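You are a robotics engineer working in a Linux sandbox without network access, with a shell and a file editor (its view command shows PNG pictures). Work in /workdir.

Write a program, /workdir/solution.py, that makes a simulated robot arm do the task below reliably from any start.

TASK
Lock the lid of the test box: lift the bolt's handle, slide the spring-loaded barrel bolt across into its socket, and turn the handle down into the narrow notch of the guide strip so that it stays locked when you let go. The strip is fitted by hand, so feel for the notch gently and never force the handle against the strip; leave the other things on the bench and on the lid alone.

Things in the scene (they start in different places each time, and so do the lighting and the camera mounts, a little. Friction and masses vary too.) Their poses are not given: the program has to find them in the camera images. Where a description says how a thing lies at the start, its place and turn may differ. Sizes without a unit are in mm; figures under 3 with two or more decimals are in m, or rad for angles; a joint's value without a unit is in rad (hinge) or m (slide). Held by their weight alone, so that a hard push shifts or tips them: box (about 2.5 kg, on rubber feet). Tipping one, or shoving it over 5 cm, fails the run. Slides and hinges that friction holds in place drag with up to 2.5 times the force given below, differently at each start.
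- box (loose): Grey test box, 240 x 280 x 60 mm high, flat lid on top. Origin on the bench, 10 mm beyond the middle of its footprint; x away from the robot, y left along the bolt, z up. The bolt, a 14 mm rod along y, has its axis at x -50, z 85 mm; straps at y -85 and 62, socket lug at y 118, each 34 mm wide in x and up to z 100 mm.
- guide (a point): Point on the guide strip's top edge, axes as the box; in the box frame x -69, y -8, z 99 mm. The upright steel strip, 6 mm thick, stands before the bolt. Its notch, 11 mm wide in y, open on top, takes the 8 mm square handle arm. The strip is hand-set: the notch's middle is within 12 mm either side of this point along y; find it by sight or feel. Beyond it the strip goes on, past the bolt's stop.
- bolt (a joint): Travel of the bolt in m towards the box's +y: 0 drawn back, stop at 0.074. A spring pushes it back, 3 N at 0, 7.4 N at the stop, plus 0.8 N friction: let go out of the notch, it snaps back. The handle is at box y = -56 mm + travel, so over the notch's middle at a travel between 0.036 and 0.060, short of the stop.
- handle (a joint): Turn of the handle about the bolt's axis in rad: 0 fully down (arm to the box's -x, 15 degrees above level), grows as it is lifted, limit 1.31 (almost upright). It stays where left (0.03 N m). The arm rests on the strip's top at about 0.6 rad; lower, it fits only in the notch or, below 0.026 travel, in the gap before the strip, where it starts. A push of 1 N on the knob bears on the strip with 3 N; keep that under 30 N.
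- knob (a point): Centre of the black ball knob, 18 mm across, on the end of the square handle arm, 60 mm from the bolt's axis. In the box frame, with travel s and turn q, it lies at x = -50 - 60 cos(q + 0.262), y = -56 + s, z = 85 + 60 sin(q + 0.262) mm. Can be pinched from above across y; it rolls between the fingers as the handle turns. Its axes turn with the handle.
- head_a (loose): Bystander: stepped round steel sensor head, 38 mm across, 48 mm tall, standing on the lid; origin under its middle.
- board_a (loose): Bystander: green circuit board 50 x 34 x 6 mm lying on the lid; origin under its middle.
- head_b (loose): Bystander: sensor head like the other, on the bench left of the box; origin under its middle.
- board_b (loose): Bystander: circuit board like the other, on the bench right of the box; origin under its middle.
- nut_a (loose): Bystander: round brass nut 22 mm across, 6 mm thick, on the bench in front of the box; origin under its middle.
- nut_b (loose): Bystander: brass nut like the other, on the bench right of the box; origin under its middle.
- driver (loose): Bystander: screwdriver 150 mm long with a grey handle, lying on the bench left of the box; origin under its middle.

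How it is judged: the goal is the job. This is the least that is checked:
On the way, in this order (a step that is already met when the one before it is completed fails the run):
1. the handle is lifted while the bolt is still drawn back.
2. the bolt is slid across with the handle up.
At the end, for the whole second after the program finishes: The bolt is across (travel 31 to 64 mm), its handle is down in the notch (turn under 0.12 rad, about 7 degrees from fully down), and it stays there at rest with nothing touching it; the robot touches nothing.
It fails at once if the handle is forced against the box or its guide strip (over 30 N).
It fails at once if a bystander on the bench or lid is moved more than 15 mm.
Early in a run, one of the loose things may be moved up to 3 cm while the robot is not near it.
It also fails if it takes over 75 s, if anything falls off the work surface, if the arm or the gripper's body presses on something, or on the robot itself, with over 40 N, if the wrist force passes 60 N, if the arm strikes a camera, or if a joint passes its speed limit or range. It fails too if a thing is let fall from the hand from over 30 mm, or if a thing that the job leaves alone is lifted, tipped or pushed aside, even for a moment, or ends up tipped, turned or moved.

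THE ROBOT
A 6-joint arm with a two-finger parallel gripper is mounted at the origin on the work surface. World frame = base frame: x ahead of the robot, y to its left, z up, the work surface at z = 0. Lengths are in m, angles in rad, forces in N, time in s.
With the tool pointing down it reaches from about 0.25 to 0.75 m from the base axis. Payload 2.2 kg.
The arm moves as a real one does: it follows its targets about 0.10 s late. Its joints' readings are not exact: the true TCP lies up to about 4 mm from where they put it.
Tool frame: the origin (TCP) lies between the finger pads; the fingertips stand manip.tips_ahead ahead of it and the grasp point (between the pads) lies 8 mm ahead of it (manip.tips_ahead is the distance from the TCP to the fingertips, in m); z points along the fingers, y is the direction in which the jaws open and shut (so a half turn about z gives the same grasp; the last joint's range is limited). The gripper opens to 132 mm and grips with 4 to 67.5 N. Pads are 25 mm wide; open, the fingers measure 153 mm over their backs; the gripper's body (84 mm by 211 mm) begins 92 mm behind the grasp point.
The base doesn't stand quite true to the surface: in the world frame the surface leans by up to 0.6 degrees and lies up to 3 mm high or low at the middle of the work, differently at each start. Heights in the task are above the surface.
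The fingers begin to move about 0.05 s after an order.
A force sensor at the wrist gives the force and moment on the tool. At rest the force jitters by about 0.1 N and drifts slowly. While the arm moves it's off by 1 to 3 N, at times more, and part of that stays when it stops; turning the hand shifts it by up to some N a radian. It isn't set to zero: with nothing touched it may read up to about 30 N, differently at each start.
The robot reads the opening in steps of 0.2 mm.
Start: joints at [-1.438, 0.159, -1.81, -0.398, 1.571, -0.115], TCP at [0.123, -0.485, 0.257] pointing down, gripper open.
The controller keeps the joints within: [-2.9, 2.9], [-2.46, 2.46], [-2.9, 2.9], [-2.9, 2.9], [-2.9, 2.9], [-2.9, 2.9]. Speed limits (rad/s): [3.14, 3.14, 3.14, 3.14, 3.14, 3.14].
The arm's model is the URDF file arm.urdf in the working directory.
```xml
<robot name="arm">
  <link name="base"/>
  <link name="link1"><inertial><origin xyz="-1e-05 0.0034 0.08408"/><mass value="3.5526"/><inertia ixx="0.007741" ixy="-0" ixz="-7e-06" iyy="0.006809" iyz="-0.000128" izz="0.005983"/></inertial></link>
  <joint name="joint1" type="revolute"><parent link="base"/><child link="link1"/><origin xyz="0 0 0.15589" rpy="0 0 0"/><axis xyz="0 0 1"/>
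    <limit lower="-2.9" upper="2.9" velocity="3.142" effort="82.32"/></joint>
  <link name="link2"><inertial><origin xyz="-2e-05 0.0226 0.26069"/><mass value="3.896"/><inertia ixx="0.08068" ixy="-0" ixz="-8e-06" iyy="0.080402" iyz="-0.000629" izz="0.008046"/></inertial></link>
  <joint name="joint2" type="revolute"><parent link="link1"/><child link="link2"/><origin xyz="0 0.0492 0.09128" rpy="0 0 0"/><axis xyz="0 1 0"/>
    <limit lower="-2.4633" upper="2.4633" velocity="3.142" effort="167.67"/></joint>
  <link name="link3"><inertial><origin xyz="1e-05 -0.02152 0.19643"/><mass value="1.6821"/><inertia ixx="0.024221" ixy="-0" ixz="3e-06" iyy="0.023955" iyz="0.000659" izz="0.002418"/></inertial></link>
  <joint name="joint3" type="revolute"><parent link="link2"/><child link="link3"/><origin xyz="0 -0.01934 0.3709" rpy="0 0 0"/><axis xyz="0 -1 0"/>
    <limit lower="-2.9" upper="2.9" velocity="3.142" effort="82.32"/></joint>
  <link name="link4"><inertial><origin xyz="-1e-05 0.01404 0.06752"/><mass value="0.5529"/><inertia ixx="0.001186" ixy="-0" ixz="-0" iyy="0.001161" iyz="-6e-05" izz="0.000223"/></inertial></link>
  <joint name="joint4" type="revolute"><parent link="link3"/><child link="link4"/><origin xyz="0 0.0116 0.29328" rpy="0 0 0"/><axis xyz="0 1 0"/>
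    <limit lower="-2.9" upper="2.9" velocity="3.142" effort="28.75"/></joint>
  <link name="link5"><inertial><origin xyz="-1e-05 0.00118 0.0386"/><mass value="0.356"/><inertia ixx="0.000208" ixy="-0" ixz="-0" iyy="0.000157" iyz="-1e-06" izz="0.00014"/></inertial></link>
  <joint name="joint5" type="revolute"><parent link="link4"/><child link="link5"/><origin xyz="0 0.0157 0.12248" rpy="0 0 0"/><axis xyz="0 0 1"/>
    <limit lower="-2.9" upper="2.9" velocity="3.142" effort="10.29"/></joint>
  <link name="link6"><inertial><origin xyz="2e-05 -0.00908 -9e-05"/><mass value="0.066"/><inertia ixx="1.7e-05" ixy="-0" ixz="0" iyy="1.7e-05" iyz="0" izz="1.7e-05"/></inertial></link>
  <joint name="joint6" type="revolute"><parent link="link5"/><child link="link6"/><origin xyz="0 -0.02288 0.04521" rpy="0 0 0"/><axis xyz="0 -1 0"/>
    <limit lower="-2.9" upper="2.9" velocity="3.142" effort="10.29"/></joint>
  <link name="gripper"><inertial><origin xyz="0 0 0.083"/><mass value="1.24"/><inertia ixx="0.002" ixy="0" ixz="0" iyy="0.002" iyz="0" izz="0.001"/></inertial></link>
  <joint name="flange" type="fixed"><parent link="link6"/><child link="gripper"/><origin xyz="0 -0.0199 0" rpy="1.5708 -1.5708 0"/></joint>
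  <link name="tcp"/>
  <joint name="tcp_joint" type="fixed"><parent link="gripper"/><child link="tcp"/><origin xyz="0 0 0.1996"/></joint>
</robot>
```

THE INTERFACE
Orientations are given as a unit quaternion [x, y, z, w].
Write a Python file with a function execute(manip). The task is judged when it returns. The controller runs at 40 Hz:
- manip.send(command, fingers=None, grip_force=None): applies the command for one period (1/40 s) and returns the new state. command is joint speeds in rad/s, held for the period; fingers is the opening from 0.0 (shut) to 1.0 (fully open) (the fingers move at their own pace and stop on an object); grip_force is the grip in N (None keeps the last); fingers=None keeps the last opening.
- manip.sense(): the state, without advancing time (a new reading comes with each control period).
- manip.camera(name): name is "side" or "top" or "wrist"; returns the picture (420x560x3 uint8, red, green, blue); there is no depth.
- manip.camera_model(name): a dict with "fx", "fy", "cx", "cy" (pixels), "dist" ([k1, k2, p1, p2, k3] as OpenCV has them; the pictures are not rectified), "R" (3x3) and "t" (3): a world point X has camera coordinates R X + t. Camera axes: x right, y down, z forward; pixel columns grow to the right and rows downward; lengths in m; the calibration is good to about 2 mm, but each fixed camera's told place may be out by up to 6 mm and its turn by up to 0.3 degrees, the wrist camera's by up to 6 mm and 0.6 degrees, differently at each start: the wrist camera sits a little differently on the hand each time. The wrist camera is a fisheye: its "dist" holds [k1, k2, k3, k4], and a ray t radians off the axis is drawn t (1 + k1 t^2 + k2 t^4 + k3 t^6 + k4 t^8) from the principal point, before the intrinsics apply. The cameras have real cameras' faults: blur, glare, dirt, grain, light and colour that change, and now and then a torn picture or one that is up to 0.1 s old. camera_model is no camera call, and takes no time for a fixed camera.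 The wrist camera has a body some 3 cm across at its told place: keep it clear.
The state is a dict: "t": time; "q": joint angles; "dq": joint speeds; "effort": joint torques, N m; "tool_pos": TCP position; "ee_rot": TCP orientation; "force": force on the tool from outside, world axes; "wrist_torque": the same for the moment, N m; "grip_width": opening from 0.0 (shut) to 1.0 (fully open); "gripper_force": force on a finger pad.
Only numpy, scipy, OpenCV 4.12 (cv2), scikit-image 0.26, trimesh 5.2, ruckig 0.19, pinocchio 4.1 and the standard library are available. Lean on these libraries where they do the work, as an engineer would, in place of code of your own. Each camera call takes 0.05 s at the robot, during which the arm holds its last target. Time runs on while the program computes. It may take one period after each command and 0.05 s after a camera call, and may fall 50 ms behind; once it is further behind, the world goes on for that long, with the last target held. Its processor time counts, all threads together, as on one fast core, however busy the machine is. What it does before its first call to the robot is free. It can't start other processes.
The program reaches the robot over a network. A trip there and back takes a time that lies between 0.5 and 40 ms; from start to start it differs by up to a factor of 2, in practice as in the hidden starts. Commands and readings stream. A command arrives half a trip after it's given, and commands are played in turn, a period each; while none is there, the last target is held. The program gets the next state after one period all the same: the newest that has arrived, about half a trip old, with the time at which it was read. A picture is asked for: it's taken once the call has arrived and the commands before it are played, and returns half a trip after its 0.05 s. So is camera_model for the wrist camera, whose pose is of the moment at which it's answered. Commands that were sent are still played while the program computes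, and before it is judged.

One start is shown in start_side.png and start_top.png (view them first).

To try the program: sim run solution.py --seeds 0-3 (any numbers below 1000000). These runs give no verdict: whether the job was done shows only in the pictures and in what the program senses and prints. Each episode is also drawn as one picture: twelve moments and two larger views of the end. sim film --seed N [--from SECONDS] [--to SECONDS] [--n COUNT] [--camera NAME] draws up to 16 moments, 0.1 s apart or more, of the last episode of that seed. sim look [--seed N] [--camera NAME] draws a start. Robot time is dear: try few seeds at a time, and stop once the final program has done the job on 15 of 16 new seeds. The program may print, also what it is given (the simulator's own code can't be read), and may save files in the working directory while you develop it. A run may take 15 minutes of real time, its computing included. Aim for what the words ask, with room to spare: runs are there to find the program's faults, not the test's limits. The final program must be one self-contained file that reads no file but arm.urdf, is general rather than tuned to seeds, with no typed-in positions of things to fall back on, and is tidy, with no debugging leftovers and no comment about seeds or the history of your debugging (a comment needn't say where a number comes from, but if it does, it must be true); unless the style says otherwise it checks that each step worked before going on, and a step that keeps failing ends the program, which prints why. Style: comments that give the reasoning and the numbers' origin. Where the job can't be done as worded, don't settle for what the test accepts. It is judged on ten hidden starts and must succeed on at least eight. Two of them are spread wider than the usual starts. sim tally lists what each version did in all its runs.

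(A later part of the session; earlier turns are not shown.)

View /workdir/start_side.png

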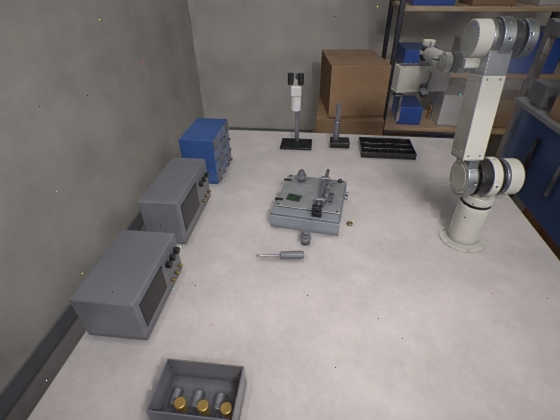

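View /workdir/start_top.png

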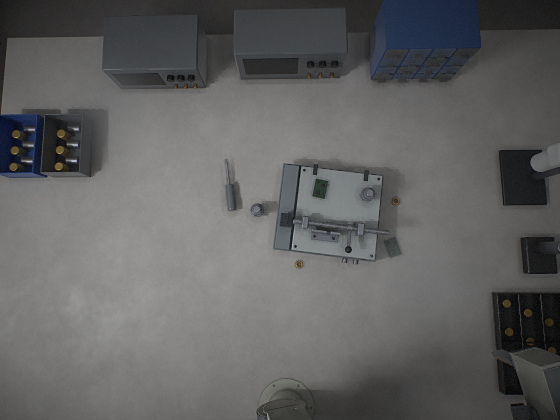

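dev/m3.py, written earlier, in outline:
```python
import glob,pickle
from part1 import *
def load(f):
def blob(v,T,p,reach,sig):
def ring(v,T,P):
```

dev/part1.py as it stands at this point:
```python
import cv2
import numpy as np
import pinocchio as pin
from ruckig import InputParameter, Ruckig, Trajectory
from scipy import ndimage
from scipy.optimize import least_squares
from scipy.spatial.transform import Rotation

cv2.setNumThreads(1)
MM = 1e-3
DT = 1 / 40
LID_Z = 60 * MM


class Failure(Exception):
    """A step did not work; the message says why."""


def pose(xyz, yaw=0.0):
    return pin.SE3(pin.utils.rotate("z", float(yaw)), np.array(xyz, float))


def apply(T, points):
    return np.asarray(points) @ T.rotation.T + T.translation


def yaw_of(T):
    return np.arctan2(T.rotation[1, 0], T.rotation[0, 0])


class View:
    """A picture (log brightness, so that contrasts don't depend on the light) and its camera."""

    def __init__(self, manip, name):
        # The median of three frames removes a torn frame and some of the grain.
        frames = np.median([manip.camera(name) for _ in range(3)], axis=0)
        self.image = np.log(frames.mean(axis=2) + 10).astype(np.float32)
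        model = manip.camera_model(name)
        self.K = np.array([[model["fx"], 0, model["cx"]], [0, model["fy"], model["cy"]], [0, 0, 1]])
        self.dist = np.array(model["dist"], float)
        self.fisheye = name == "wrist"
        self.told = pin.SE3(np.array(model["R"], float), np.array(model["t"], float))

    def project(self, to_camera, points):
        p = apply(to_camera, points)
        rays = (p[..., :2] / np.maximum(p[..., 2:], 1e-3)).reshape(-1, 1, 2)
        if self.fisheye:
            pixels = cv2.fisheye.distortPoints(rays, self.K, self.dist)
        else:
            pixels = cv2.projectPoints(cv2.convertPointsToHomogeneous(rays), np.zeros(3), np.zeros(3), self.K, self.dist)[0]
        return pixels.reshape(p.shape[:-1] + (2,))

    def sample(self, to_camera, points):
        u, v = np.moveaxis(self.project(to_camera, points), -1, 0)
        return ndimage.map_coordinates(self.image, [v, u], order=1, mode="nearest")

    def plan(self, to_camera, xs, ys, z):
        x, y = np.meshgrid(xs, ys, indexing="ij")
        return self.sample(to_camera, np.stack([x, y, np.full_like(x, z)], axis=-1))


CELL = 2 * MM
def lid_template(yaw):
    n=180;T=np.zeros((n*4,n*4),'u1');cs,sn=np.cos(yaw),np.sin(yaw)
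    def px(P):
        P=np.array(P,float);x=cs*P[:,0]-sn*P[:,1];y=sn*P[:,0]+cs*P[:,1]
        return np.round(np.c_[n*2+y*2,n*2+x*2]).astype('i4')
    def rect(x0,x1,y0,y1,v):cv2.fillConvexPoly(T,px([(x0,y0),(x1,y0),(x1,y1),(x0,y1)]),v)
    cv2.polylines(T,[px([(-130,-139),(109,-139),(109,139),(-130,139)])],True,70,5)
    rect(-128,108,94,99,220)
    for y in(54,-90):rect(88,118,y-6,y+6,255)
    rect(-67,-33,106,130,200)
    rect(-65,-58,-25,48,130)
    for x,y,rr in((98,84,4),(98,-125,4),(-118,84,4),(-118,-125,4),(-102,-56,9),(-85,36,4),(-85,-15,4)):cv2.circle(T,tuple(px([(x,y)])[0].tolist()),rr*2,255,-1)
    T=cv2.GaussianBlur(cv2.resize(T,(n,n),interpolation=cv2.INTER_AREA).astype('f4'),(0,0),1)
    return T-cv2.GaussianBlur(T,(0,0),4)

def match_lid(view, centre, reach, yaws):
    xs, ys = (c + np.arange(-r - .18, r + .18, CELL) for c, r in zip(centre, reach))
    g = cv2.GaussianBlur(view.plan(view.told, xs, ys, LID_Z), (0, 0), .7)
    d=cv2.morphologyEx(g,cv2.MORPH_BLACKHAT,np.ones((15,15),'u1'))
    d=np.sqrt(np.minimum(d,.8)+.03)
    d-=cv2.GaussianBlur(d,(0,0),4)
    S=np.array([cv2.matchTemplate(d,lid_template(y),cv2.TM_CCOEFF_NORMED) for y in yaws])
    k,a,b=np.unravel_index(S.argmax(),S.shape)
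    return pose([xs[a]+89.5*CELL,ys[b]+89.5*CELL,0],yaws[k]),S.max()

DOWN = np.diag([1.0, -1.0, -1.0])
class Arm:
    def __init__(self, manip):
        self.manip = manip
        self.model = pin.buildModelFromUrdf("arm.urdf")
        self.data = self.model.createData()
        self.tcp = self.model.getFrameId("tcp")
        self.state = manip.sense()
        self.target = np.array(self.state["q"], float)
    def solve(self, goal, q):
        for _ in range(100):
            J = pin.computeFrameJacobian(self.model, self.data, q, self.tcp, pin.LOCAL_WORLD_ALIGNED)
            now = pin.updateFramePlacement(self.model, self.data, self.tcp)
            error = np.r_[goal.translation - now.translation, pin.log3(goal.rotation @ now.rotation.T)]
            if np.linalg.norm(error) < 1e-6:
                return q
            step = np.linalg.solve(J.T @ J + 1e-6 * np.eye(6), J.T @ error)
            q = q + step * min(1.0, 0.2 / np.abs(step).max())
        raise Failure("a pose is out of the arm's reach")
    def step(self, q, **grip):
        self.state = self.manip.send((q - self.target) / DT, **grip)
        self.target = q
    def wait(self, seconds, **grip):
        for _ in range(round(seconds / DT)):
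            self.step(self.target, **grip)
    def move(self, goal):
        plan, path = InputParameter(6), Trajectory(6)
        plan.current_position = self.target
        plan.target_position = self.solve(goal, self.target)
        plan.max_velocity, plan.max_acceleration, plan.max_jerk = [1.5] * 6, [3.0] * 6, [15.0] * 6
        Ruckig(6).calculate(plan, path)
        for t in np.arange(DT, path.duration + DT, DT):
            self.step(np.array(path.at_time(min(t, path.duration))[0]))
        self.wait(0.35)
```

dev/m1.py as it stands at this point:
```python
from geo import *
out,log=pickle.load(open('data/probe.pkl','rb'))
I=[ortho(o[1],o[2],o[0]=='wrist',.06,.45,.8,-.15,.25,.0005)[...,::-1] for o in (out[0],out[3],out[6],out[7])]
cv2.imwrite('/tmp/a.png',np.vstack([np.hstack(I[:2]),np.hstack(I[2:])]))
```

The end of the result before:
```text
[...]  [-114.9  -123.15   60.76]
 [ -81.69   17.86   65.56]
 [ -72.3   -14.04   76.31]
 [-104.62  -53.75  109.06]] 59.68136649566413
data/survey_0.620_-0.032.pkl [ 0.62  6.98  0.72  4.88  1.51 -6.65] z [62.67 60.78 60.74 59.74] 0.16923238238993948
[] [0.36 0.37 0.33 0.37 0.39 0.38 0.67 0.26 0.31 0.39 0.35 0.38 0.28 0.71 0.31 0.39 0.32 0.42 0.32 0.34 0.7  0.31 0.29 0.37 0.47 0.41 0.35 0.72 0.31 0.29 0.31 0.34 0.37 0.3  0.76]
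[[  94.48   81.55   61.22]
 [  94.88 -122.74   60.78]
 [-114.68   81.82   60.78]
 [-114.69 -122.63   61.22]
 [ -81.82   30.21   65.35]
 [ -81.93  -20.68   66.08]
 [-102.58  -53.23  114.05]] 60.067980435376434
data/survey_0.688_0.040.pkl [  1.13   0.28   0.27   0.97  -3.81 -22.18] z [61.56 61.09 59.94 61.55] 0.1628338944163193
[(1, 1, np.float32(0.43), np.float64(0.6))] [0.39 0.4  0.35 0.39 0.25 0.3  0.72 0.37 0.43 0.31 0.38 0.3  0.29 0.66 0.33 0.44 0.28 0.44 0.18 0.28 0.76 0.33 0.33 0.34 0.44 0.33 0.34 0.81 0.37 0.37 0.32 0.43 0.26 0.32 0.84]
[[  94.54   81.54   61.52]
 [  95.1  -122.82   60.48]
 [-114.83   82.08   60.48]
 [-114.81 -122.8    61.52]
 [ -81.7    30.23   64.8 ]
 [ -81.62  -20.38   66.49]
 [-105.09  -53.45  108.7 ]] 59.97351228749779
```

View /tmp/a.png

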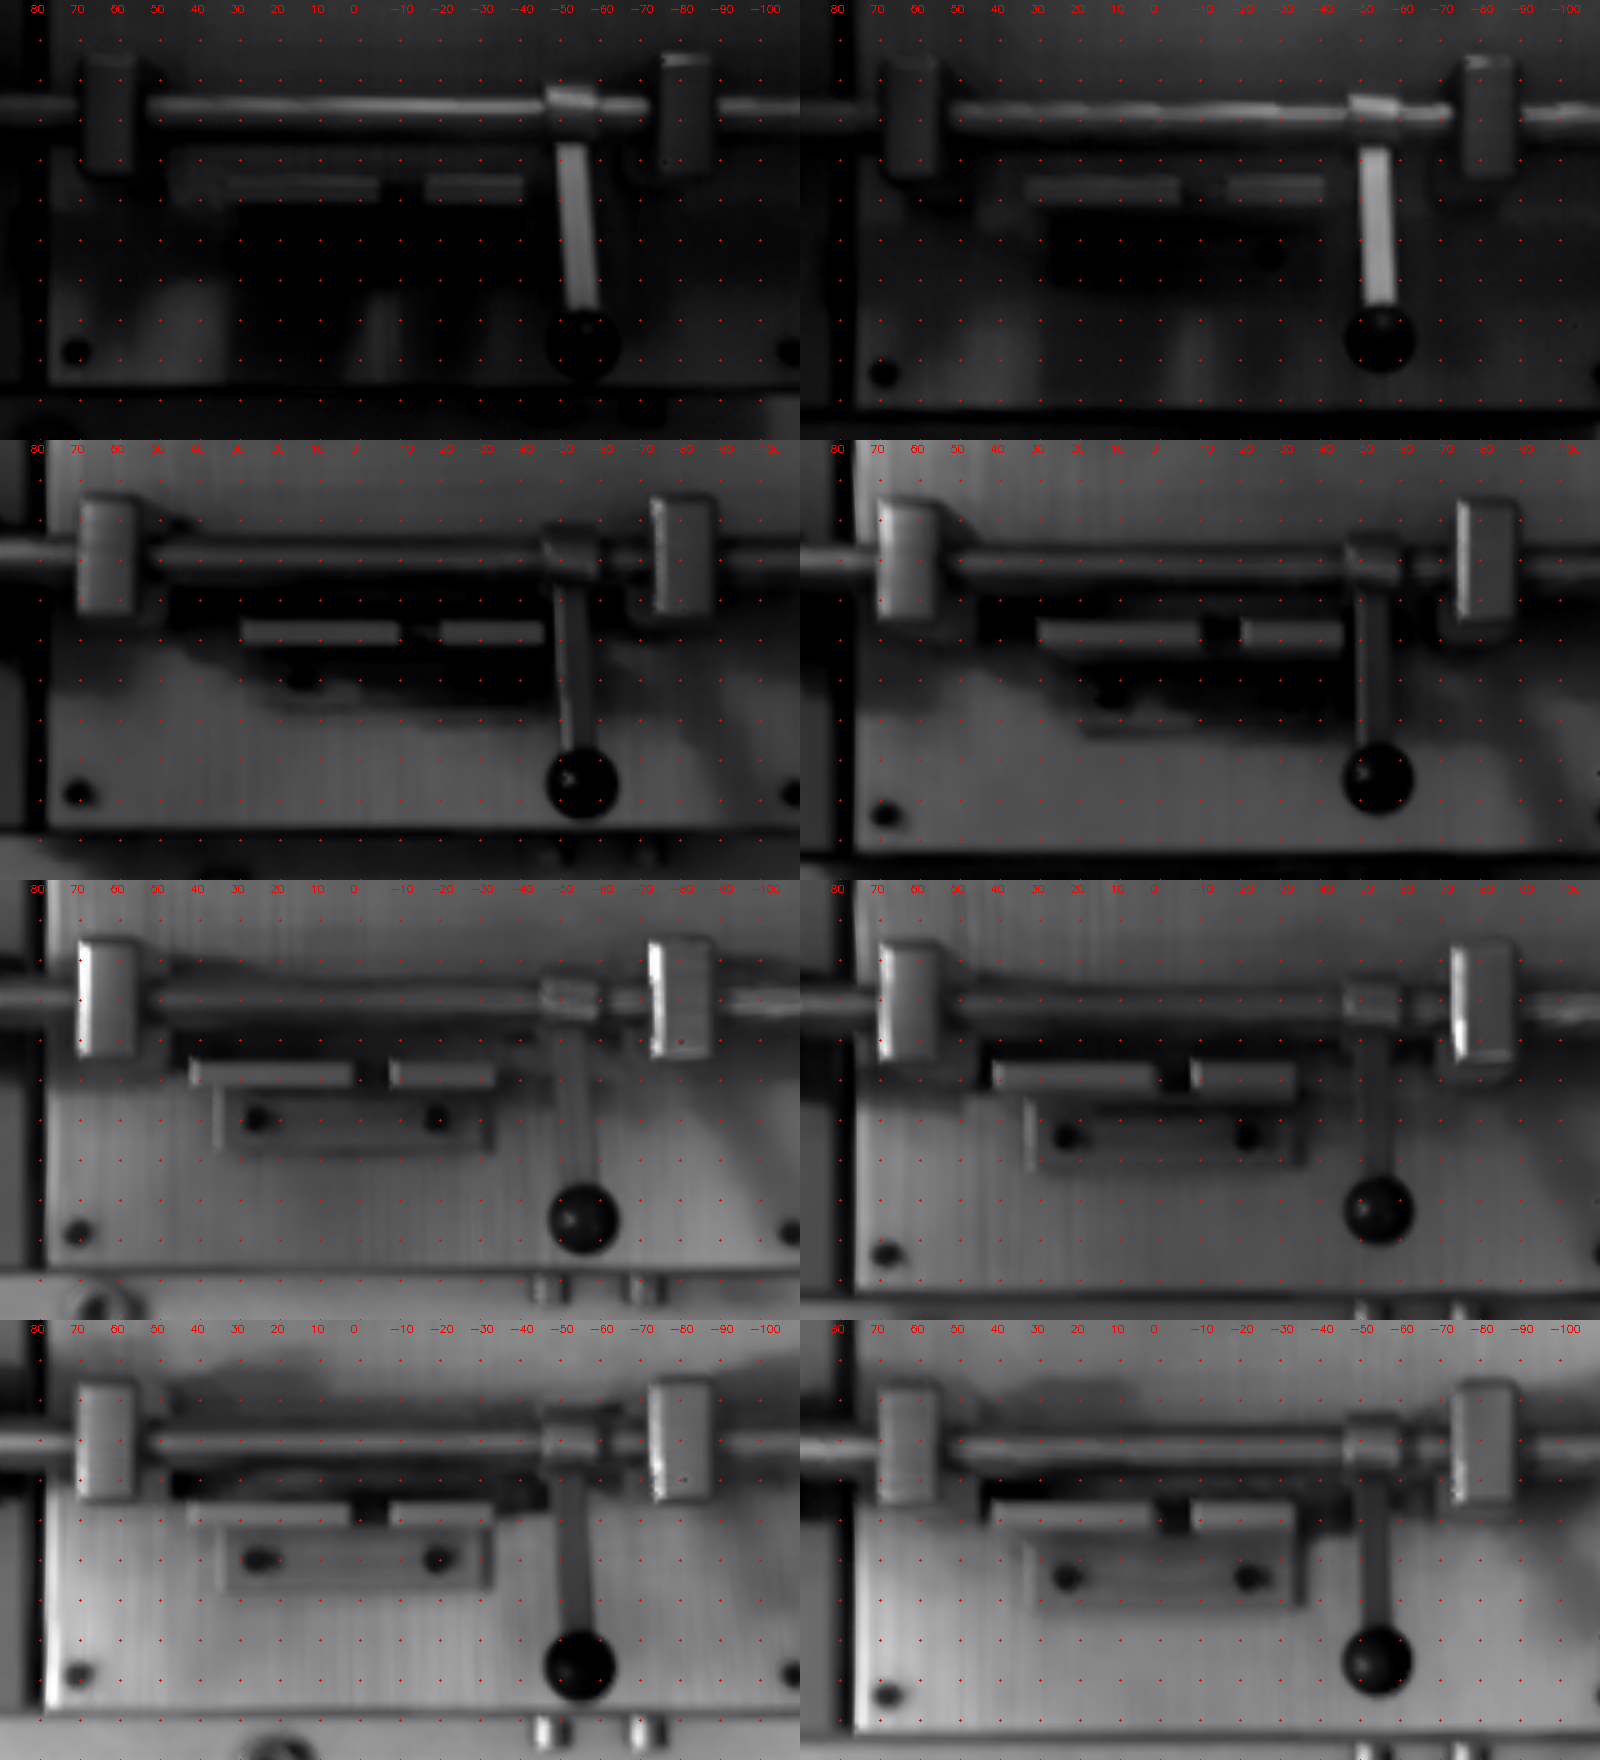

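```bash
cd /workdir; cat > dev/m4.py <<'E'
from m3 import *
X=np.array([(94.7,81.6,61),(94.7,-122.8,61),(-114.7,81.6,61),(-114.7,-122.8,61)])*MM
for f in sorted(glob.glob('data/survey*')):
    V=load(f);obs=[(k,j,blob(v,v.told*v.box,x,.012,.0025)[0]) for k,v in enumerate(V) for j,x in enumerate(X)]
    def res(p):
        E=pin.exp6(p[:6]);B=V[0].box*pin.exp6(p[6:])
        return np.r_[np.concatenate([V[k].project(E*V[k].told*B,X[j])-u for k,j,u in obs]),p[:3]/.003*.2,p[3:6]/.006*.2]
    s=least_squares(res,np.zeros(12),loss='soft_l1',f_scale=.3);p=s.x;E=pin.exp6(p[:6]);B=V[0].box*pin.exp6(p[6:]);print(p*1000,B.translation[2]*1000,np.abs(s.fun[:-6]).max())
    for name,xs,ys in(('strip',np.arange(-.0705,-.0665,.001),np.arange(-.047,.05,.00025)),('strapA',np.arange(-.06,-.04,.001),np.arange(.045,.08,.00025)),('strapB',np.arange(-.06,-.04,.001),np.arange(-.1,-.07,.00025))):
        Z=np.arange(.09,.108,.00025);sc=[]
        for z in Z:
            G=np.array([ndimage.gaussian_filter1d(v.plan(E*v.told*B,xs,ys,z).mean(0),3,order=1) for v in V]);G/=np.linalg.norm(G,axis=1)[:,None];sc.append(np.linalg.norm(G.mean(0)))
        z=Z[np.argmax(sc)];G=np.array([ndimage.gaussian_filter1d(v.plan(E*v.told*B,xs,ys,z).mean(0),3,order=1) for v in V]).mean(0)
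        from scipy.signal import find_peaks
        i=find_peaks(abs(G),height=abs(G).max()*.3)[0];print(name,round(z*1000,1),round(max(sc),2),ys[i]*1000*1,np.sign(G[i]))
    xs=np.arange(-.08,-.02,.00025)
    for ys in (np.arange(.01,.025,.001),np.arange(.06,.066,.001)):
      G=ndimage.gaussian_filter1d(V[4].plan(E*V[4].told*B,xs,ys,.097).mean(1),3,order=1);i=find_peaks(abs(G),height=abs(G).max()*.3)[0];print(xs[i]*1000,np.sign(G[i]))
E
python3 dev/m4.py
```

```text
[ -5.14   5.37   0.79   4.12  -0.6  -11.45   0.89  -6.48   2.83   0.51   7.46  11.04] 2.8215890851404333 0.3901798605103295
strip 99.2 0.92 [-41.25 -16.    -5.5   33.75] [ 1. -1.  1. -1.]
strapA 92.5 0.94 [54.   57.5  70.   72.75] [-1.  1. -1.  1.]
strapB 92.5 0.99 [-89.5  -76.75 -73.5 ] [ 1. -1.  1.]
[-71.25 -56.5  -52.5  -49.   -44.75] [ 1. -1.  1.  1. -1.]
[-66.75 -64.  ] [-1.  1.]
[ -2.06   2.4    0.64   3.06  -2.12  -2.88   5.08  -1.68   2.3   -1.77 -13.76 -16.83] 2.332978692838884 0.40075224828308365
strip 98.5 0.94 [-46.   -20.25 -10.5   30.  ] [ 1. -1.  1. -1.]
strapA 92.2 0.95 [57.5 73. ] [ 1. -1.]
strapB 93.8 0.95 [-89.5 -78.  -74.5] [ 1.  1. -1.]
[-71.75 -65.   -52.25 -47.   -44.  ] [ 1. -1.  1. -1.  1.]
[-70.5  -64.   -35.75 -33.  ] [-1.  1. -1.  1.]
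[  0.9    6.59   0.99   3.79   1.45  -7.48   5.78   2.44   0.45   4.98  -7.29 -18.88] 0.4731646981017842 0.3925074201351322
strip 97.2 0.91 [-34.25  -7.5    1.5   42.5 ] [ 1. -1.  1. -1.]
strapA 92.5 0.95 [57.25 69.   72.75] [ 1.  1. -1.]
strapB 93.5 0.97 [-89.5  -77.5  -73.75] [ 1.  1. -1.]
[-74.75 -71.75 -65.   -55.5  -52.25] [-1.  1. -1.  1.  1.]
[-73.25 -63.75 -36.25 -33.5 ] [-1.  1. -1.  1.]
[  0.32   0.61   0.26   1.34  -2.01 -19.87  -0.54  -0.58   0.25  -2.46   1.91 -34.68] 0.2506430143785525 0.40845148341725235
strip 98.5 0.88 [-33.75  -7.5    1.75  42.5 ] [ 1. -1.  1. -1.]
strapA 94.5 0.94 [57.   68.25 72.25] [ 1.  1. -1.]
strapB 93.8 0.96 [-89.   -77.75 -73.75] [ 1.  1. -1.]
[-71.5  -65.75 -57.25 -53.75 -48.  ] [ 1. -1. -1.  1. -1.]
[-67.   -64.   -36.5  -33.25 -24.25] [-1.  1. -1.  1.  1.]
```

```bash
cd /workdir; cat > solution.py <<'E'
"""Lock the test box: lift the bolt's handle, slide the bolt across, turn the handle into the notch.

The top camera finds the box roughly. Three wrist pictures then give the box's pose, the wrist
camera's mounting error, the knob and the notch. The hand pinches the knob and leads it along its
arc, yielding to the forces it meets, and lowers it slowly enough to feel the strip if the notch
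is missed. A second survey, after letting go, checks that the bolt is locked.

Units are m, rad, N and s. Unless a comment says otherwise, the box's sizes are the task's.
"""
from dataclasses import dataclass

import cv2
import numpy as np
import pinocchio as pin
from ruckig import InputParameter, Ruckig, Trajectory
from scipy import ndimage
from scipy.optimize import least_squares

cv2.setNumThreads(1)  # processor time is charged for all threads together

MM = 1e-3
DT = 1 / 40
FULL_OPENING = 132 * MM
DOWN = np.diag([1.0, -1.0, -1.0])  # tool axes in the box frame: fingers down, jaws across y

# The box, in its own frame.
LID_Z = 60 * MM
KNOB_AT_AXIS = np.array([-50, -56, 85]) * MM  # where the handle meets the bolt's axis at travel 0
HANDLE_LENGTH, HANDLE_RISE, KNOB_RADIUS = 60 * MM, 0.262, 9 * MM
STRIP_X, STRIP_Z, NOTCH_WIDTH = -69 * MM, 99 * MM, 11 * MM
NOTCH_TRAVELS = (36 * MM, 60 * MM)
LOCKED_TRAVELS, LOCKED_TURN = (31 * MM, 64 * MM), 0.12
# Measured by triangulation from wrist pictures: the lid's four screw heads, and the strip's
# two ends counted from the middle of its notch.
SCREWS = np.array([(x, y, 61.5) for x in (-115, 95) for y in (-126, 79)]) * MM
STRIP_ENDS = (-30.5 * MM, 45 * MM)

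# Turns of the handle. The 8 mm arm meets the strip's inner top corner, 16 mm out from the axis
# and 14 mm above it, at atan(14 / 16) + asin(4 / 21.3) - 0.262 = 0.65.
TURN_UP = 1.15  # nearly upright, yet 10 mm of arc short of the limit at 1.31
TURN_ABOVE = 0.78  # the knob is 8 mm of arc short of meeting the strip
TURN_INSIDE = 0.48  # 10 mm of arc beyond that meeting: only the notch lets it get here

GRIP = 10.0  # holds the spring's 7.4 N, yet lets the knob roll between the pads
TOUCH = 2.5  # a push on the knob that counts as contact: 7.5 N on the strip, of 30 N allowed


class Failure(Exception):
    """A step did not work; the message says why."""


def pose(xyz, yaw):
    return pin.SE3(pin.utils.rotate("z", float(yaw)), np.array(xyz, float))


def apply(transform, points):
    return np.asarray(points) @ transform.rotation.T + transform.translation


def yaw_of(transform):
    return np.arctan2(transform.rotation[1, 0], transform.rotation[0, 0])


def outward(turn):
    """Unit vector(s) along the handle in the box frame."""
    angle = np.asarray(turn) + HANDLE_RISE
    return np.stack([-np.cos(angle), np.zeros_like(angle), np.sin(angle)], axis=-1)


def knob_at(travel, turn):
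    return KNOB_AT_AXIS + HANDLE_LENGTH * outward(turn) + np.multiply.outer(travel, [0, 1, 0])


# ---------------------------------------------------------------------------------------- seeing


class View:
    """A picture and its camera. Brightness is logarithmic, so contrasts outlast a change of light."""

    def __init__(self, manip, name):
        # The median of three frames drops a torn frame and some of the grain.
        frame = np.median([manip.camera(name) for _ in range(3)], axis=0)
        self.image = np.log(frame.mean(axis=2) + 10).astype(np.float32)  # + 10 calms noise in the dark
        model = manip.camera_model(name)
        self.matrix = np.array([[model["fx"], 0, model["cx"]], [0, model["fy"], model["cy"]], [0, 0, 1]])
        self.dist = np.array(model["dist"], float)
        self.fisheye = name == "wrist"
        self.told = pin.SE3(np.array(model["R"], float), np.array(model["t"], float))
        self.frame = self.told  # takes points to the camera: from the world, later from the box

    def project(self, points, frame=None):
        seen = apply(self.frame if frame is None else frame, points)
        rays = (seen / np.maximum(seen[..., 2:], MM)).reshape(-1, 1, 3)
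        if self.fisheye:
            pixels = cv2.fisheye.distortPoints(rays[..., :2].copy(), self.matrix, self.dist)
        else:
            pixels = cv2.projectPoints(rays, np.zeros(3), np.zeros(3), self.matrix, self.dist)[0]
        return pixels.reshape(seen.shape[:-1] + (2,))

    def sample(self, points):
        columns, rows = np.moveaxis(self.project(points), -1, 0)
        return ndimage.map_coordinates(self.image, [rows, columns], order=1, mode="nearest")

    def plan(self, xs, ys, z):
        """The picture redrawn on the level plane at height z; rows are xs, columns ys."""
        x, y = np.meshgrid(xs, ys, indexing="ij")
        return self.sample(np.stack([x, y, np.full_like(x, z)], axis=-1))


CELL = 2 * MM  # of the plan in which the box is sought: about one pixel of the top camera
TEMPLATE_HALF = 90  # cells; holds the box at any yaw


def detail(image):
    """Removes shading that is broader than the box's dark marks."""
    return image - cv2.GaussianBlur(image, (0, 0), 4)


def lid_template(yaw):
    """The box's dark marks from above. Places (mm) and darkness are read off rectified pictures."""
    marks = [  # x from, x to, y from, y to, darkness
        (-130, 110, -142, 137, 70), (-128, 108, -140, 135, 0),  # rim
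        (-128, 108, 91, 96, 220),  # slit beside the lid
        (87, 117, 44, 56, 255), (87, 117, -98, -86, 255),  # hinges
        (-67, -33, 106, 130, 200),  # socket lug
        (-65, -58, -30, 42, 130),  # shade between strip and bolt
        (-111, -95, -64, -48, 255),  # knob
    ] + [(x - 3.5, x + 3.5, y - 3.5, y + 3.5, 255) for x, y, _ in SCREWS / MM]
    fine, size = 4, 2 * TEMPLATE_HALF + 1  # drawn four times finer, for smooth edges
    canvas = np.zeros((size * fine, size * fine), np.uint8)
    for x0, x1, y0, y1, darkness in marks:
        corners = apply(pose([0, 0, 0], yaw), [(x0, y0, 0), (x1, y0, 0), (x1, y1, 0), (x0, y1, 0)])
        pixels = (corners[:, 1::-1] * MM / CELL + size / 2) * fine
        cv2.fillConvexPoly(canvas, pixels.astype(np.int32), darkness)
    small = cv2.resize(canvas, (size, size), interpolation=cv2.INTER_AREA).astype(np.float32)
    return detail(cv2.GaussianBlur(small, (0, 0), 1))


def match_lid(view, middle, reach, yaws):
    """The box's pose that best fits one view, within reach (x, y) of middle; good to about 1 cm."""
    margin = TEMPLATE_HALF * CELL
    xs, ys = (m + np.arange(-r - margin, r + margin, CELL) for m, r in zip(middle, reach))
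    plan = cv2.GaussianBlur(view.plan(xs, ys, LID_Z), (0, 0), 0.7)
    dark = cv2.morphologyEx(plan, cv2.MORPH_BLACKHAT, np.ones((15, 15), np.uint8))  # marks under 30 mm
    dark = detail(np.sqrt(np.minimum(dark, 0.8) + 0.03))  # marks paled by glare still count
    scores = np.array([cv2.matchTemplate(dark, lid_template(yaw), cv2.TM_CCOEFF_NORMED) for yaw in yaws])
    k, i, j = np.unravel_index(scores.argmax(), scores.shape)
    return pose([xs[i] + margin, ys[j] + margin, 0], yaws[k])


def find_screw(view, place):
    """The pixel of the dark dot near a screw's expected place, or None if there is none."""
    cell, sigma, reach = 0.25 * MM, 2.5 * MM, 12 * MM  # sigma suits a 7 mm head
    offsets = np.arange(-reach - 3 * sigma, reach + 3 * sigma, cell)
    plan = view.plan(place[0] + offsets, place[1] + offsets, place[2])
    xx, yy, xy = (ndimage.gaussian_filter(plan, sigma / cell, order=o) for o in ((2, 0), (0, 2), (1, 1)))
    # The lesser curvature is high on a dot but not on the lid's edges nearby.
    dot = ((xx + yy) / 2 - np.hypot((xx - yy) / 2, xy)) * (sigma / cell) ** 2
    dot[np.hypot(*np.meshgrid(offsets, offsets)) > reach] = 0
    i, j = np.unravel_index(dot.argmax(), dot.shape)
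    # Screws in plain view were measured at 0.2 to 0.55.
    return view.project(place + [offsets[i], offsets[j], 0]) if dot[i, j] > 0.06 else None


def fit_box(views, guess):
    """Fits the box's pose and the camera's mounting error to the screws, and rebases the views.

    Turning the hand between the views is what tells a shifted camera from a shifted box.
    """
    sightings = []
    for view in views:
        yaws = yaw_of(guess) + np.radians(np.arange(-8, 9, 2))
        view.frame = view.told * match_lid(view, guess.translation[:2], (0.05, 0.05), yaws)
        found = [(view, screw, find_screw(view, screw)) for screw in SCREWS]
        sightings += [s for s in found if s[2] is not None]
    if len(sightings) < 8:
        raise Failure("too few of the lid's screws are in sight")

    def unpack(x):
        return pin.exp6(x[:6]), pose(guess.translation * [1, 1, 0], yaw_of(guess)) * pin.exp6(x[6:])

    def misses(x):
        mount, box = unpack(x)
        return np.array([v.project(screw, mount * v.told * box) - pixel for v, screw, pixel in sightings])

    # Expected errors, about half the task's bounds, of the mount and of the box's height and
    # lean; its place on the bench is free. They are weighed against 0.3 pixels of noise.
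    spread = np.array([3 * MM] * 3 + [0.01] * 3 + [1, 1, 3 * MM, 0.007, 0.007, 1])
    x = np.zeros(12)
    for loss in ("soft_l1", "cauchy"):  # the first converges from afar, the second drops false dots
        x = least_squares(lambda x: np.r_[misses(x).ravel() / 0.3, x / spread], x, loss=loss, x_scale=0.01).x
    good = [s[0] for s, miss in zip(sightings, misses(x)) if np.linalg.norm(miss) < 1.2]
    if len(good) < 8 or min(good.count(view) for view in views) < 2:
        raise Failure("the wrist pictures disagree on where the box is")
    mount, box = unpack(x)
    for view in views:
        view.frame = mount * view.told * box
    return box


def find_knob(views):
    """The travel and turn at which all views show the knob's dark round outline."""
    angles = np.linspace(0, 2 * np.pi, 20, endpoint=False)

    def outline(view, centres):
        ray = centres.mean(axis=0) - view.frame.inverse().translation
        across = np.linalg.svd(ray[None])[2][1:]  # two unit vectors square to the line of sight
        circle = np.c_[np.cos(angles), np.sin(angles)] @ across
        outer, inner = (view.sample(centres[:, None] + (KNOB_RADIUS + d) * circle) for d in (1.2 * MM, -1.2 * MM))
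        return np.tanh(outer - inner).mean(axis=1)  # tanh: contrast all round beats one strong edge

    def best(travels, turns):
        travel, turn = (grid.ravel() for grid in np.meshgrid(travels, turns))
        scores = np.mean([outline(view, knob_at(travel, turn)) for view in views], axis=0)
        return travel[scores.argmax()], turn[scores.argmax()], scores.max()

    travel, turn, _ = best(np.arange(-3, 75, 1.5) * MM, np.arange(-0.05, 1.35, 0.025))
    fine = np.linspace(-1, 1, 21)
    travel, turn, score = best(travel + 2 * MM * fine, turn + 0.04 * fine)
    if score < 0.2:  # knobs in plain view were measured at 0.55 and more
        raise Failure("the knob is not in sight")
    return travel, turn


def find_notch(view):
    """The travel at the notch's middle, from the edges of the strip's bright top seen from above."""
    cell = 0.1 * MM
    ys = np.arange(-60 * MM, 60 * MM, cell)
    profile = view.plan(STRIP_X + np.linspace(-1.5, 1.5, 5) * MM, ys, STRIP_Z).mean(axis=0)
    slope = np.tanh(ndimage.gaussian_filter1d(profile, 0.8 * MM / cell, order=1) * MM / cell)
    travels = np.arange(NOTCH_TRAVELS[0] - MM, NOTCH_TRAVELS[1] + MM, cell)
    # The notch's own edges count most; the strip's ends tell it from a shadow or a speck.
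    edges = ((STRIP_ENDS[0], 0.5), (-NOTCH_WIDTH / 2, -1), (NOTCH_WIDTH / 2, 1), (STRIP_ENDS[1], -0.5))
    score = sum(weight * np.interp(KNOB_AT_AXIS[1] + travels + y, ys, slope) for y, weight in edges)
    return travels[score.argmax()]


@dataclass
class Scene:
    box: pin.SE3
    travel: float
    turn: float
    notch: float  # the travel at which the handle is over the notch

    @property
    def across(self):
        return LOCKED_TRAVELS[0] < self.travel < LOCKED_TRAVELS[1]

    @property
    def locked(self):
        return self.across and self.turn < LOCKED_TURN - 0.04  # less 2.4 mm of arc for the camera's error


# ---------------------------------------------------------------------------------------- moving


class Arm:
    """Keeps the joint target that the speed commands add up to, and steers it."""

    def __init__(self, manip):
        self.manip = manip
        self.model = pin.buildModelFromUrdf("arm.urdf")
        self.data = self.model.createData()
        self.tcp = self.model.getFrameId("tcp")
        self.state = manip.sense()
        self.target = np.array(self.state["q"], float)

    def tool(self, joints):
        pin.forwardKinematics(self.model, self.data, joints)
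        return pin.updateFramePlacement(self.model, self.data, self.tcp).copy()

    def solve(self, goal):
        """The joints, on the present branch, that put the tool at the goal."""
        q = self.target
        for _ in range(100):
            now = self.tool(q)
            error = np.r_[goal.translation - now.translation, pin.log3(goal.rotation @ now.rotation.T)]
            if np.linalg.norm(error) < 1e-6 and np.all(np.abs(q) < self.model.upperPositionLimit - 0.05):
                return q
            jacobian = pin.computeFrameJacobian(self.model, self.data, q, self.tcp, pin.LOCAL_WORLD_ALIGNED)
            step = np.linalg.lstsq(jacobian, error, rcond=1e-4)[0]
            q = q + step / max(1.0, np.abs(step).max() / 0.2)  # short steps stay on the branch
        raise Failure("a pose is out of the arm's reach")

    def step(self, joints, **grip):
        self.state = self.manip.send((joints - self.target) / DT, **grip)
        self.target = joints

    def wait(self, seconds, **grip):
        """Holds still; returns the mean force of the last 0.15 s."""
        forces = []
        for _ in range(round(seconds / DT)):
            self.step(self.target, **grip)
            forces.append(self.state["force"])
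        return np.mean(forces[-6:], axis=0)

    def move(self, goal, **grip):
        """A move through free space, at up to half the joints' speed limit."""
        plan, path = InputParameter(6), Trajectory(6)
        plan.current_position, plan.target_position = self.target, self.solve(goal)
        plan.max_velocity, plan.max_acceleration, plan.max_jerk = [1.5] * 6, [3.0] * 6, [15.0] * 6
        Ruckig(6).calculate(plan, path)
        for t in np.arange(DT, path.duration + DT, DT):
            self.step(np.array(path.at_time(min(t, path.duration))[0]), **grip)
        self.wait(0.35, **grip)  # the arm lags by 0.1 s, and a picture may be 0.1 s old


class Handle:
    """Leads the hand in the handle's own coordinates: travel, turn, and a radial give."""

    def __init__(self, arm, scene):
        self.arm, self.box = arm, scene.box
        self.travel, self.turn = scene.travel, scene.turn
        self.give = 0.0  # lengthening of the arc's radius that takes up errors in its centre
        self.zero = np.zeros(3)  # the force reading with nothing touched
        self.force = np.zeros(3)  # on the hand: along the bolt, along the arc upwards, outwards
        self.holding = False

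    def hand(self, height=0.0):
        # The knob's centre sits 13 mm up from the fingertips, so a few mm of error keep it on the pads.
        rise = self.arm.manip.tips_ahead - 13 * MM + height
        place = knob_at(self.travel, self.turn) + self.give * outward(self.turn) + [0, 0, rise]
        return self.box * pin.SE3(DOWN, place)

    def true_travel(self):
        """The hand's travel by the joints' readings, which trail the target under load."""
        return apply(self.box.inverse(), self.arm.state["tool_pos"])[1] - KNOB_AT_AXIS[1]

    def step(self, side_force=None, **grip):
        """One period. Yields radially, and along the bolt too if told what force to expect there."""

        def yielding(force):
            # 0.5 mm/s per N beyond a band of 1 N: slow enough for the loop's 0.15 s of delay.
            return np.clip(force - np.clip(force, -1, 1), -10, 10) * 0.5 * MM * DT

        self.give += yielding(self.force[2])
        if side_force is not None:
            self.travel += yielding(self.force[0] - side_force)
        self.arm.step(self.arm.solve(self.hand()), **grip)
        axes = np.array([[0, 1, 0], outward(self.turn + np.pi / 2), outward(self.turn)])
        reading = axes @ self.box.rotation.T @ (self.arm.state["force"] - self.zero)
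        self.force += 0.5 * (reading - self.force)
        if self.holding and self.arm.state["grip_width"] * FULL_OPENING < 13 * MM:
            self.holding = False
            raise Failure("the knob slipped out of the fingers")

    def rest(self, seconds, side_force=None):
        for _ in range(round(seconds / DT)):
            self.step(side_force)

    def drive(self, name, goal, speed, until=lambda: False, side_force=None):
        """Runs "travel" or "turn" to a goal at a speed of the knob; True if until() stopped it."""
        metres = HANDLE_LENGTH if name == "turn" else 1.0
        acceleration, now = 0.08, 0.0  # gentle, because the force reading suffers from acceleration
        while abs(left := (goal - getattr(self, name)) * metres) > 0.01 * MM:
            now = min(speed, now + acceleration * DT, np.sqrt(2 * acceleration * abs(left)))
            setattr(self, name, getattr(self, name) + np.clip(left, -now * DT, now * DT) / metres)
            self.step(side_force)
            if until():
                return True
        return False

    def grasp(self):
        opening = 42 * MM  # 12 mm to spare on either side of the knob
        self.arm.move(self.hand(50 * MM), fingers=opening / FULL_OPENING, grip_force=GRIP)
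        self.zero = self.arm.wait(0.15)
        for share in np.linspace(0, np.pi, 50):
            self.arm.step(self.arm.solve(self.hand(25 * MM * (1 + np.cos(share)))))
            if np.linalg.norm(self.arm.state["force"] - self.zero) > 8:  # well over the error in motion
                raise Failure("the fingers met something on the way down to the knob")
        self.zero = self.arm.wait(0.4)
        # Closing slowly lets the hand centre itself on the knob instead of shoving the box.
        for width in np.r_[np.linspace(opening, 28 * MM, 10), np.linspace(28 * MM, 12 * MM, 40)]:
            self.step(0.0, fingers=width / FULL_OPENING)
        self.step(0.0, fingers=0.0)
        self.rest(0.3, 0.0)
        width = self.arm.state["grip_width"] * FULL_OPENING
        if abs(width - 2 * KNOB_RADIUS) > 3 * MM:
            raise Failure(f"the fingers closed to {width / MM:.1f} mm, not on the knob")
        self.holding = True

    def lift(self):
        if self.drive("turn", TURN_UP, 25 * MM, lambda: self.force[1] < -7, side_force=0.0):
            raise Failure("the handle would not lift")

    def find_back_stop(self):
        """The hand's travel with the bolt drawn back, where the stop takes the spring's load."""
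        self.rest(0.25)
        if not self.drive("travel", self.travel - 6 * MM, 3 * MM, lambda: self.force[0] > 0.5):
            raise Failure("the bolt's back stop was not felt")
        self.rest(0.25)
        return self.true_travel()

    def slide(self, travel):
        # Spring and friction need 9.4 N at most.
        if self.drive("travel", self.travel + travel - self.true_travel(), 30 * MM, lambda: self.force[0] < -14):
            raise Failure("the bolt would not slide")

    def try_notch(self, travel, start):
        """Lowers the handle by feel; returns None once inside, else the turn at which it met the strip."""
        self.drive("turn", start, 25 * MM)
        for _ in range(2):
            self.rest(0.2)
            self.slide(travel)
        self.rest(0.2)
        free = self.force[1]
        if self.drive("turn", TURN_INSIDE, 5 * MM, lambda: self.force[1] > max(free, 0) + TOUCH):
            return self.turn
        return None

    def enter_notch(self, seen, back_stop):
        # The arm has 3 mm of play in the notch, so tries 2 mm apart cannot step over it.
        tries = seen + 2 * MM * np.array(sorted(range(-13, 14), key=abs))
        start = TURN_ABOVE
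        for travel in tries[(tries > NOTCH_TRAVELS[0] - 2 * MM) & (tries < NOTCH_TRAVELS[1] + 2 * MM)]:
            met = self.try_notch(back_stop + travel, start)
            if met is None:
                return
            print(f"Felt the strip at travel {travel / MM:.1f} mm.")
            start = met + 4 * MM / HANDLE_LENGTH
        raise Failure("the notch was not found by feel")

    def seat(self):
        """Turns the handle down to its stop, then hands the spring's load to the notch's wall."""
        spring = self.force[0]
        self.drive("turn", 0.15, 12 * MM, lambda: self.force[1] > 2 * TOUCH, side_force=spring)
        self.drive("turn", -0.15, 5 * MM, lambda: self.force[1] > 1.5 * TOUCH, side_force=spring)
        self.drive("travel", self.travel - 4 * MM, 4 * MM, lambda: self.force[0] > -1.5)

    def release(self):
        self.holding = False
        for width in np.linspace(16 * MM, 42 * MM, 20):
            self.arm.step(self.arm.target, fingers=width / FULL_OPENING)
        self.arm.wait(0.15)
        for share in np.linspace(0, np.pi, 30):
            self.arm.step(self.arm.solve(self.hand(30 * MM * (1 - np.cos(share)))))


# --------------------------------------------------------------------------------------- the job


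def look_from(arm, box, x, y, height, turn):
    """A wrist picture with the camera over (x, y) of the box and the TCP at the given height."""
    camera = apply(box, [x, y, height])
    # The camera sits 65 mm along the tool's x and 19 mm along its y, by its told model.
    arm.move(pose(camera, yaw_of(box) + turn) * pin.SE3(DOWN, np.array([-65, -19, 0]) * MM), fingers=1.0)
    return View(arm.manip, "wrist")


def locate(arm):
    """The box's rough pose: sought over the arm's reach from the top, then checked from the wrist."""
    yaws = np.radians(np.arange(-75, 76, 3))
    box = match_lid(View(arm.manip, "top"), (0.58, 0.0), (0.24, 0.36), yaws)
    overview = look_from(arm, box, -30 * MM, 0.0, 0.27, 0.0)
    return match_lid(overview, box.translation[:2], (0.1, 0.1), yaws)


def survey(arm, box):
    """Two turned views and one straight over the notch; the fingertips stay above 160 mm."""
    views = [
        look_from(arm, box, -20 * MM, 30 * MM, 0.21, -0.7),
        look_from(arm, box, -20 * MM, -60 * MM, 0.21, 0.7),
        look_from(arm, box, STRIP_X, -8 * MM, 0.18, 0.0),
    ]
    box = fit_box(views, box)
    return Scene(box, *find_knob(views), find_notch(views[-1]))


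def work_bolt(arm, scene):
    handle = Handle(arm, scene)
    try:
        handle.grasp()
        if not scene.across:
            handle.lift()
            back_stop = handle.find_back_stop()
            handle.slide(back_stop + scene.notch)
            handle.enter_notch(scene.notch, back_stop)
        handle.seat()
    finally:
        handle.release()


def execute(manip):
    arm = Arm(manip)
    box = locate(arm)
    for _ in range(2):
        scene = survey(arm, box)
        box = scene.box
        print(f"Seen: travel {scene.travel / MM:.1f} mm, turn {scene.turn:.2f}, notch at {scene.notch / MM:.1f} mm.")
        if scene.locked:
            print("The bolt is locked.")
            return
        work_bolt(arm, scene)
E
cat > dev/rec.py <<'E'
import pickle,sys,types,numpy as np
S=types.ModuleType('sol');sys.modules['sol']=S;exec(compile(open('solution.py').read(),'solution.py','exec'),S.__dict__)
def run(manip,patch=None):
    log=[];views=[];boxes=[]
    st=S.Handle.step
    def step(h,*a,**k):
        st(h,*a,**k);f=sys._getframe(1)
        while f.f_code.co_name in('drive','rest'):f=f.f_back
        s=h.arm.state;p=S.apply(h.box.inverse(),s['tool_pos']);c=S.apply(h.box.inverse(),h.hand().translation)
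        log.append((f.f_code.co_name,s['t'],h.travel,h.turn,h.give,*h.force,*(p-c),s['grip_width']*132,s['gripper_force']))
    S.Handle.step=step
    vi=S.View.__init__
    def init(v,m,n):
        vi(v,m,n);views.append(dict(image=v.image.astype('f2'),matrix=v.matrix,dist=v.dist,fisheye=v.fisheye,told=v.told.homogeneous,t=m.sense()['t']))
    S.View.__init__=init
    fb=S.fit_box
    def fit(v,g):
        boxes.append(g.homogeneous);b=fb(v,g);print('  [box]',(b.translation*1000).round(1),round(S.yaw_of(b),4),'t',manip.sense()['t']);return b
    S.fit_box=fit
    if patch:patch(S)
    try:S.execute(manip)
    finally:
        n='data/run_%d.pkl'%(abs(hash(tuple(views[0]['told'].ravel())))%100000);print('  [file]',n);pickle.dump((log,views,boxes),open(n,'wb'))
def execute(manip):run(manip)
E
cat > dev/plot.py <<'E'
import sys,pickle,numpy as np,cv2
log=pickle.load(open(sys.argv[1],'rb'))[0];A=np.array([l[1:] for l in log]);t=A[:,0]
P=[('travel mm / turn*60',[A[:,1]*1e3,A[:,2]*60]),('force y(b) tang(g) rad(r)',[A[:,4],A[:,5],A[:,6]]),('meas-cmd mm xyz, give(k)',[A[:,7]*1e3,A[:,8]*1e3,A[:,9]*1e3,A[:,3]*1e3]),('width, gripF',[np.minimum(A[:,10],22),A[:,11]])]
W,H=1700,300;O=[]
for n,Y in P:
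    im=np.full((H,W,3),255,'u1');lo,hi=np.min(Y),np.max(Y);X=lambda t_:50+(t_-t[0])/(t[-1]-t[0])*(W-60);fy=lambda y:H-15-(y-lo)/(hi-lo)*(H-40)
    for y in np.arange(np.ceil(lo),hi,1 if hi-lo<25 else 10):cv2.line(im,(50,int(fy(y))),(W,int(fy(y))),(225,)*3);cv2.putText(im,'%g'%y,(2,int(fy(y))+4),0,.4,(0,0,0))
    for i in range(1,len(log)):
        if log[i][0]!=log[i-1][0]:cv2.line(im,(int(X(t[i])),0),(int(X(t[i])),H),(180,)*3);cv2.putText(im,log[i][0][:6]+' %.1f'%t[i],(int(X(t[i])),22+12*(i%3)),0,.35,(0,0,0))
    for y,c in zip(Y,[(255,0,0),(0,150,0),(0,0,255),(0,0,0)]):cv2.polylines(im,[np.c_[X(t),fy(y)].astype('i4')],False,c,1,cv2.LINE_AA)
    cv2.putText(im,n,(60,11),0,.45,(0,0,0));O.append(im)
cv2.imwrite(sys.argv[2] if len(sys.argv)>2 else '/tmp/a.png',np.vstack(O))
E
cat > dev/off.py <<'E'
import sys,glob,pickle,time;sys.path.insert(0,'.')
from solution import *
for f in sorted(glob.glob('data/survey*')):
    V=[]
    for d in pickle.load(open(f,'rb')):
        v=View.__new__(View);v.__dict__.update(d);v.matrix=v.K;v.frame=v.told=pin.SE3(d['told']);v.fisheye=True;V.append(v)
    g=pin.SE3(d['box']);V=[V[1],V[2],V[4]];t=time.process_time();b=fit_box(V,g);print(b.translation,find_knob(V),find_notch(V[-1]),time.process_time()-t)
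E
python3 dev/off.py
```

```text
[0.5261266  0.11500317 0.00100808] (np.float64(-0.0013), np.float64(0.10800000000000003)) 0.042400000000000215 0.25471290700000004
[5.46403152e-01 2.94615416e-03 5.15199479e-04] (np.float64(-0.0010999999999999996), np.float64(0.133)) 0.037500000000000075 0.2304907570000001
[ 6.25706373e-01 -2.63307314e-02 -3.88514580e-04] (np.float64(-0.0009), np.float64(0.207)) 0.05100000000000046 0.237499052
[ 6.88106356e-01  4.24638206e-02 -5.94205777e-04] (np.float64(-0.0009), np.float64(0.10300000000000001)) 0.05060000000000045 0.2152091949999999
```

```bash
cd /workdir; sed -i 's/for y in (-126, 79)\]/for y in (-125.2, 79.8)]/' solution.py; sim run dev/rec.py --seeds 2 | tee /tmp/o; python3 dev/plot.py $(grep -o 'data/run.*pkl' /tmp/o|head -1)
```

View /tmp/a.png

```text
seed 2: ran (38.48 s, 0.82 s of it while the program computed)
  peaks (forces smoothed over 0.04 s; joint_speed as a share of its limit): {'wrist_N': 11.31, 'joint_speed': 0.48}
  printed:
      [box] [ 6.259e+02 -2.750e+01 -4.000e-01] 0.0288 t 8.8833
    Seen: travel -0.2 mm, turn 0.20, notch at 51.4 mm.
      [box] [625.7 -27.6  -0.7] 0.036 t 37.1833
    Seen: travel 48.9 mm, turn -0.04, notch at 51.1 mm.
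    The bolt is locked.
      [file] data/run_57580.pkl
seed 2 drawn, picture: /workdir/pics/film_6_2.png
1 run
```

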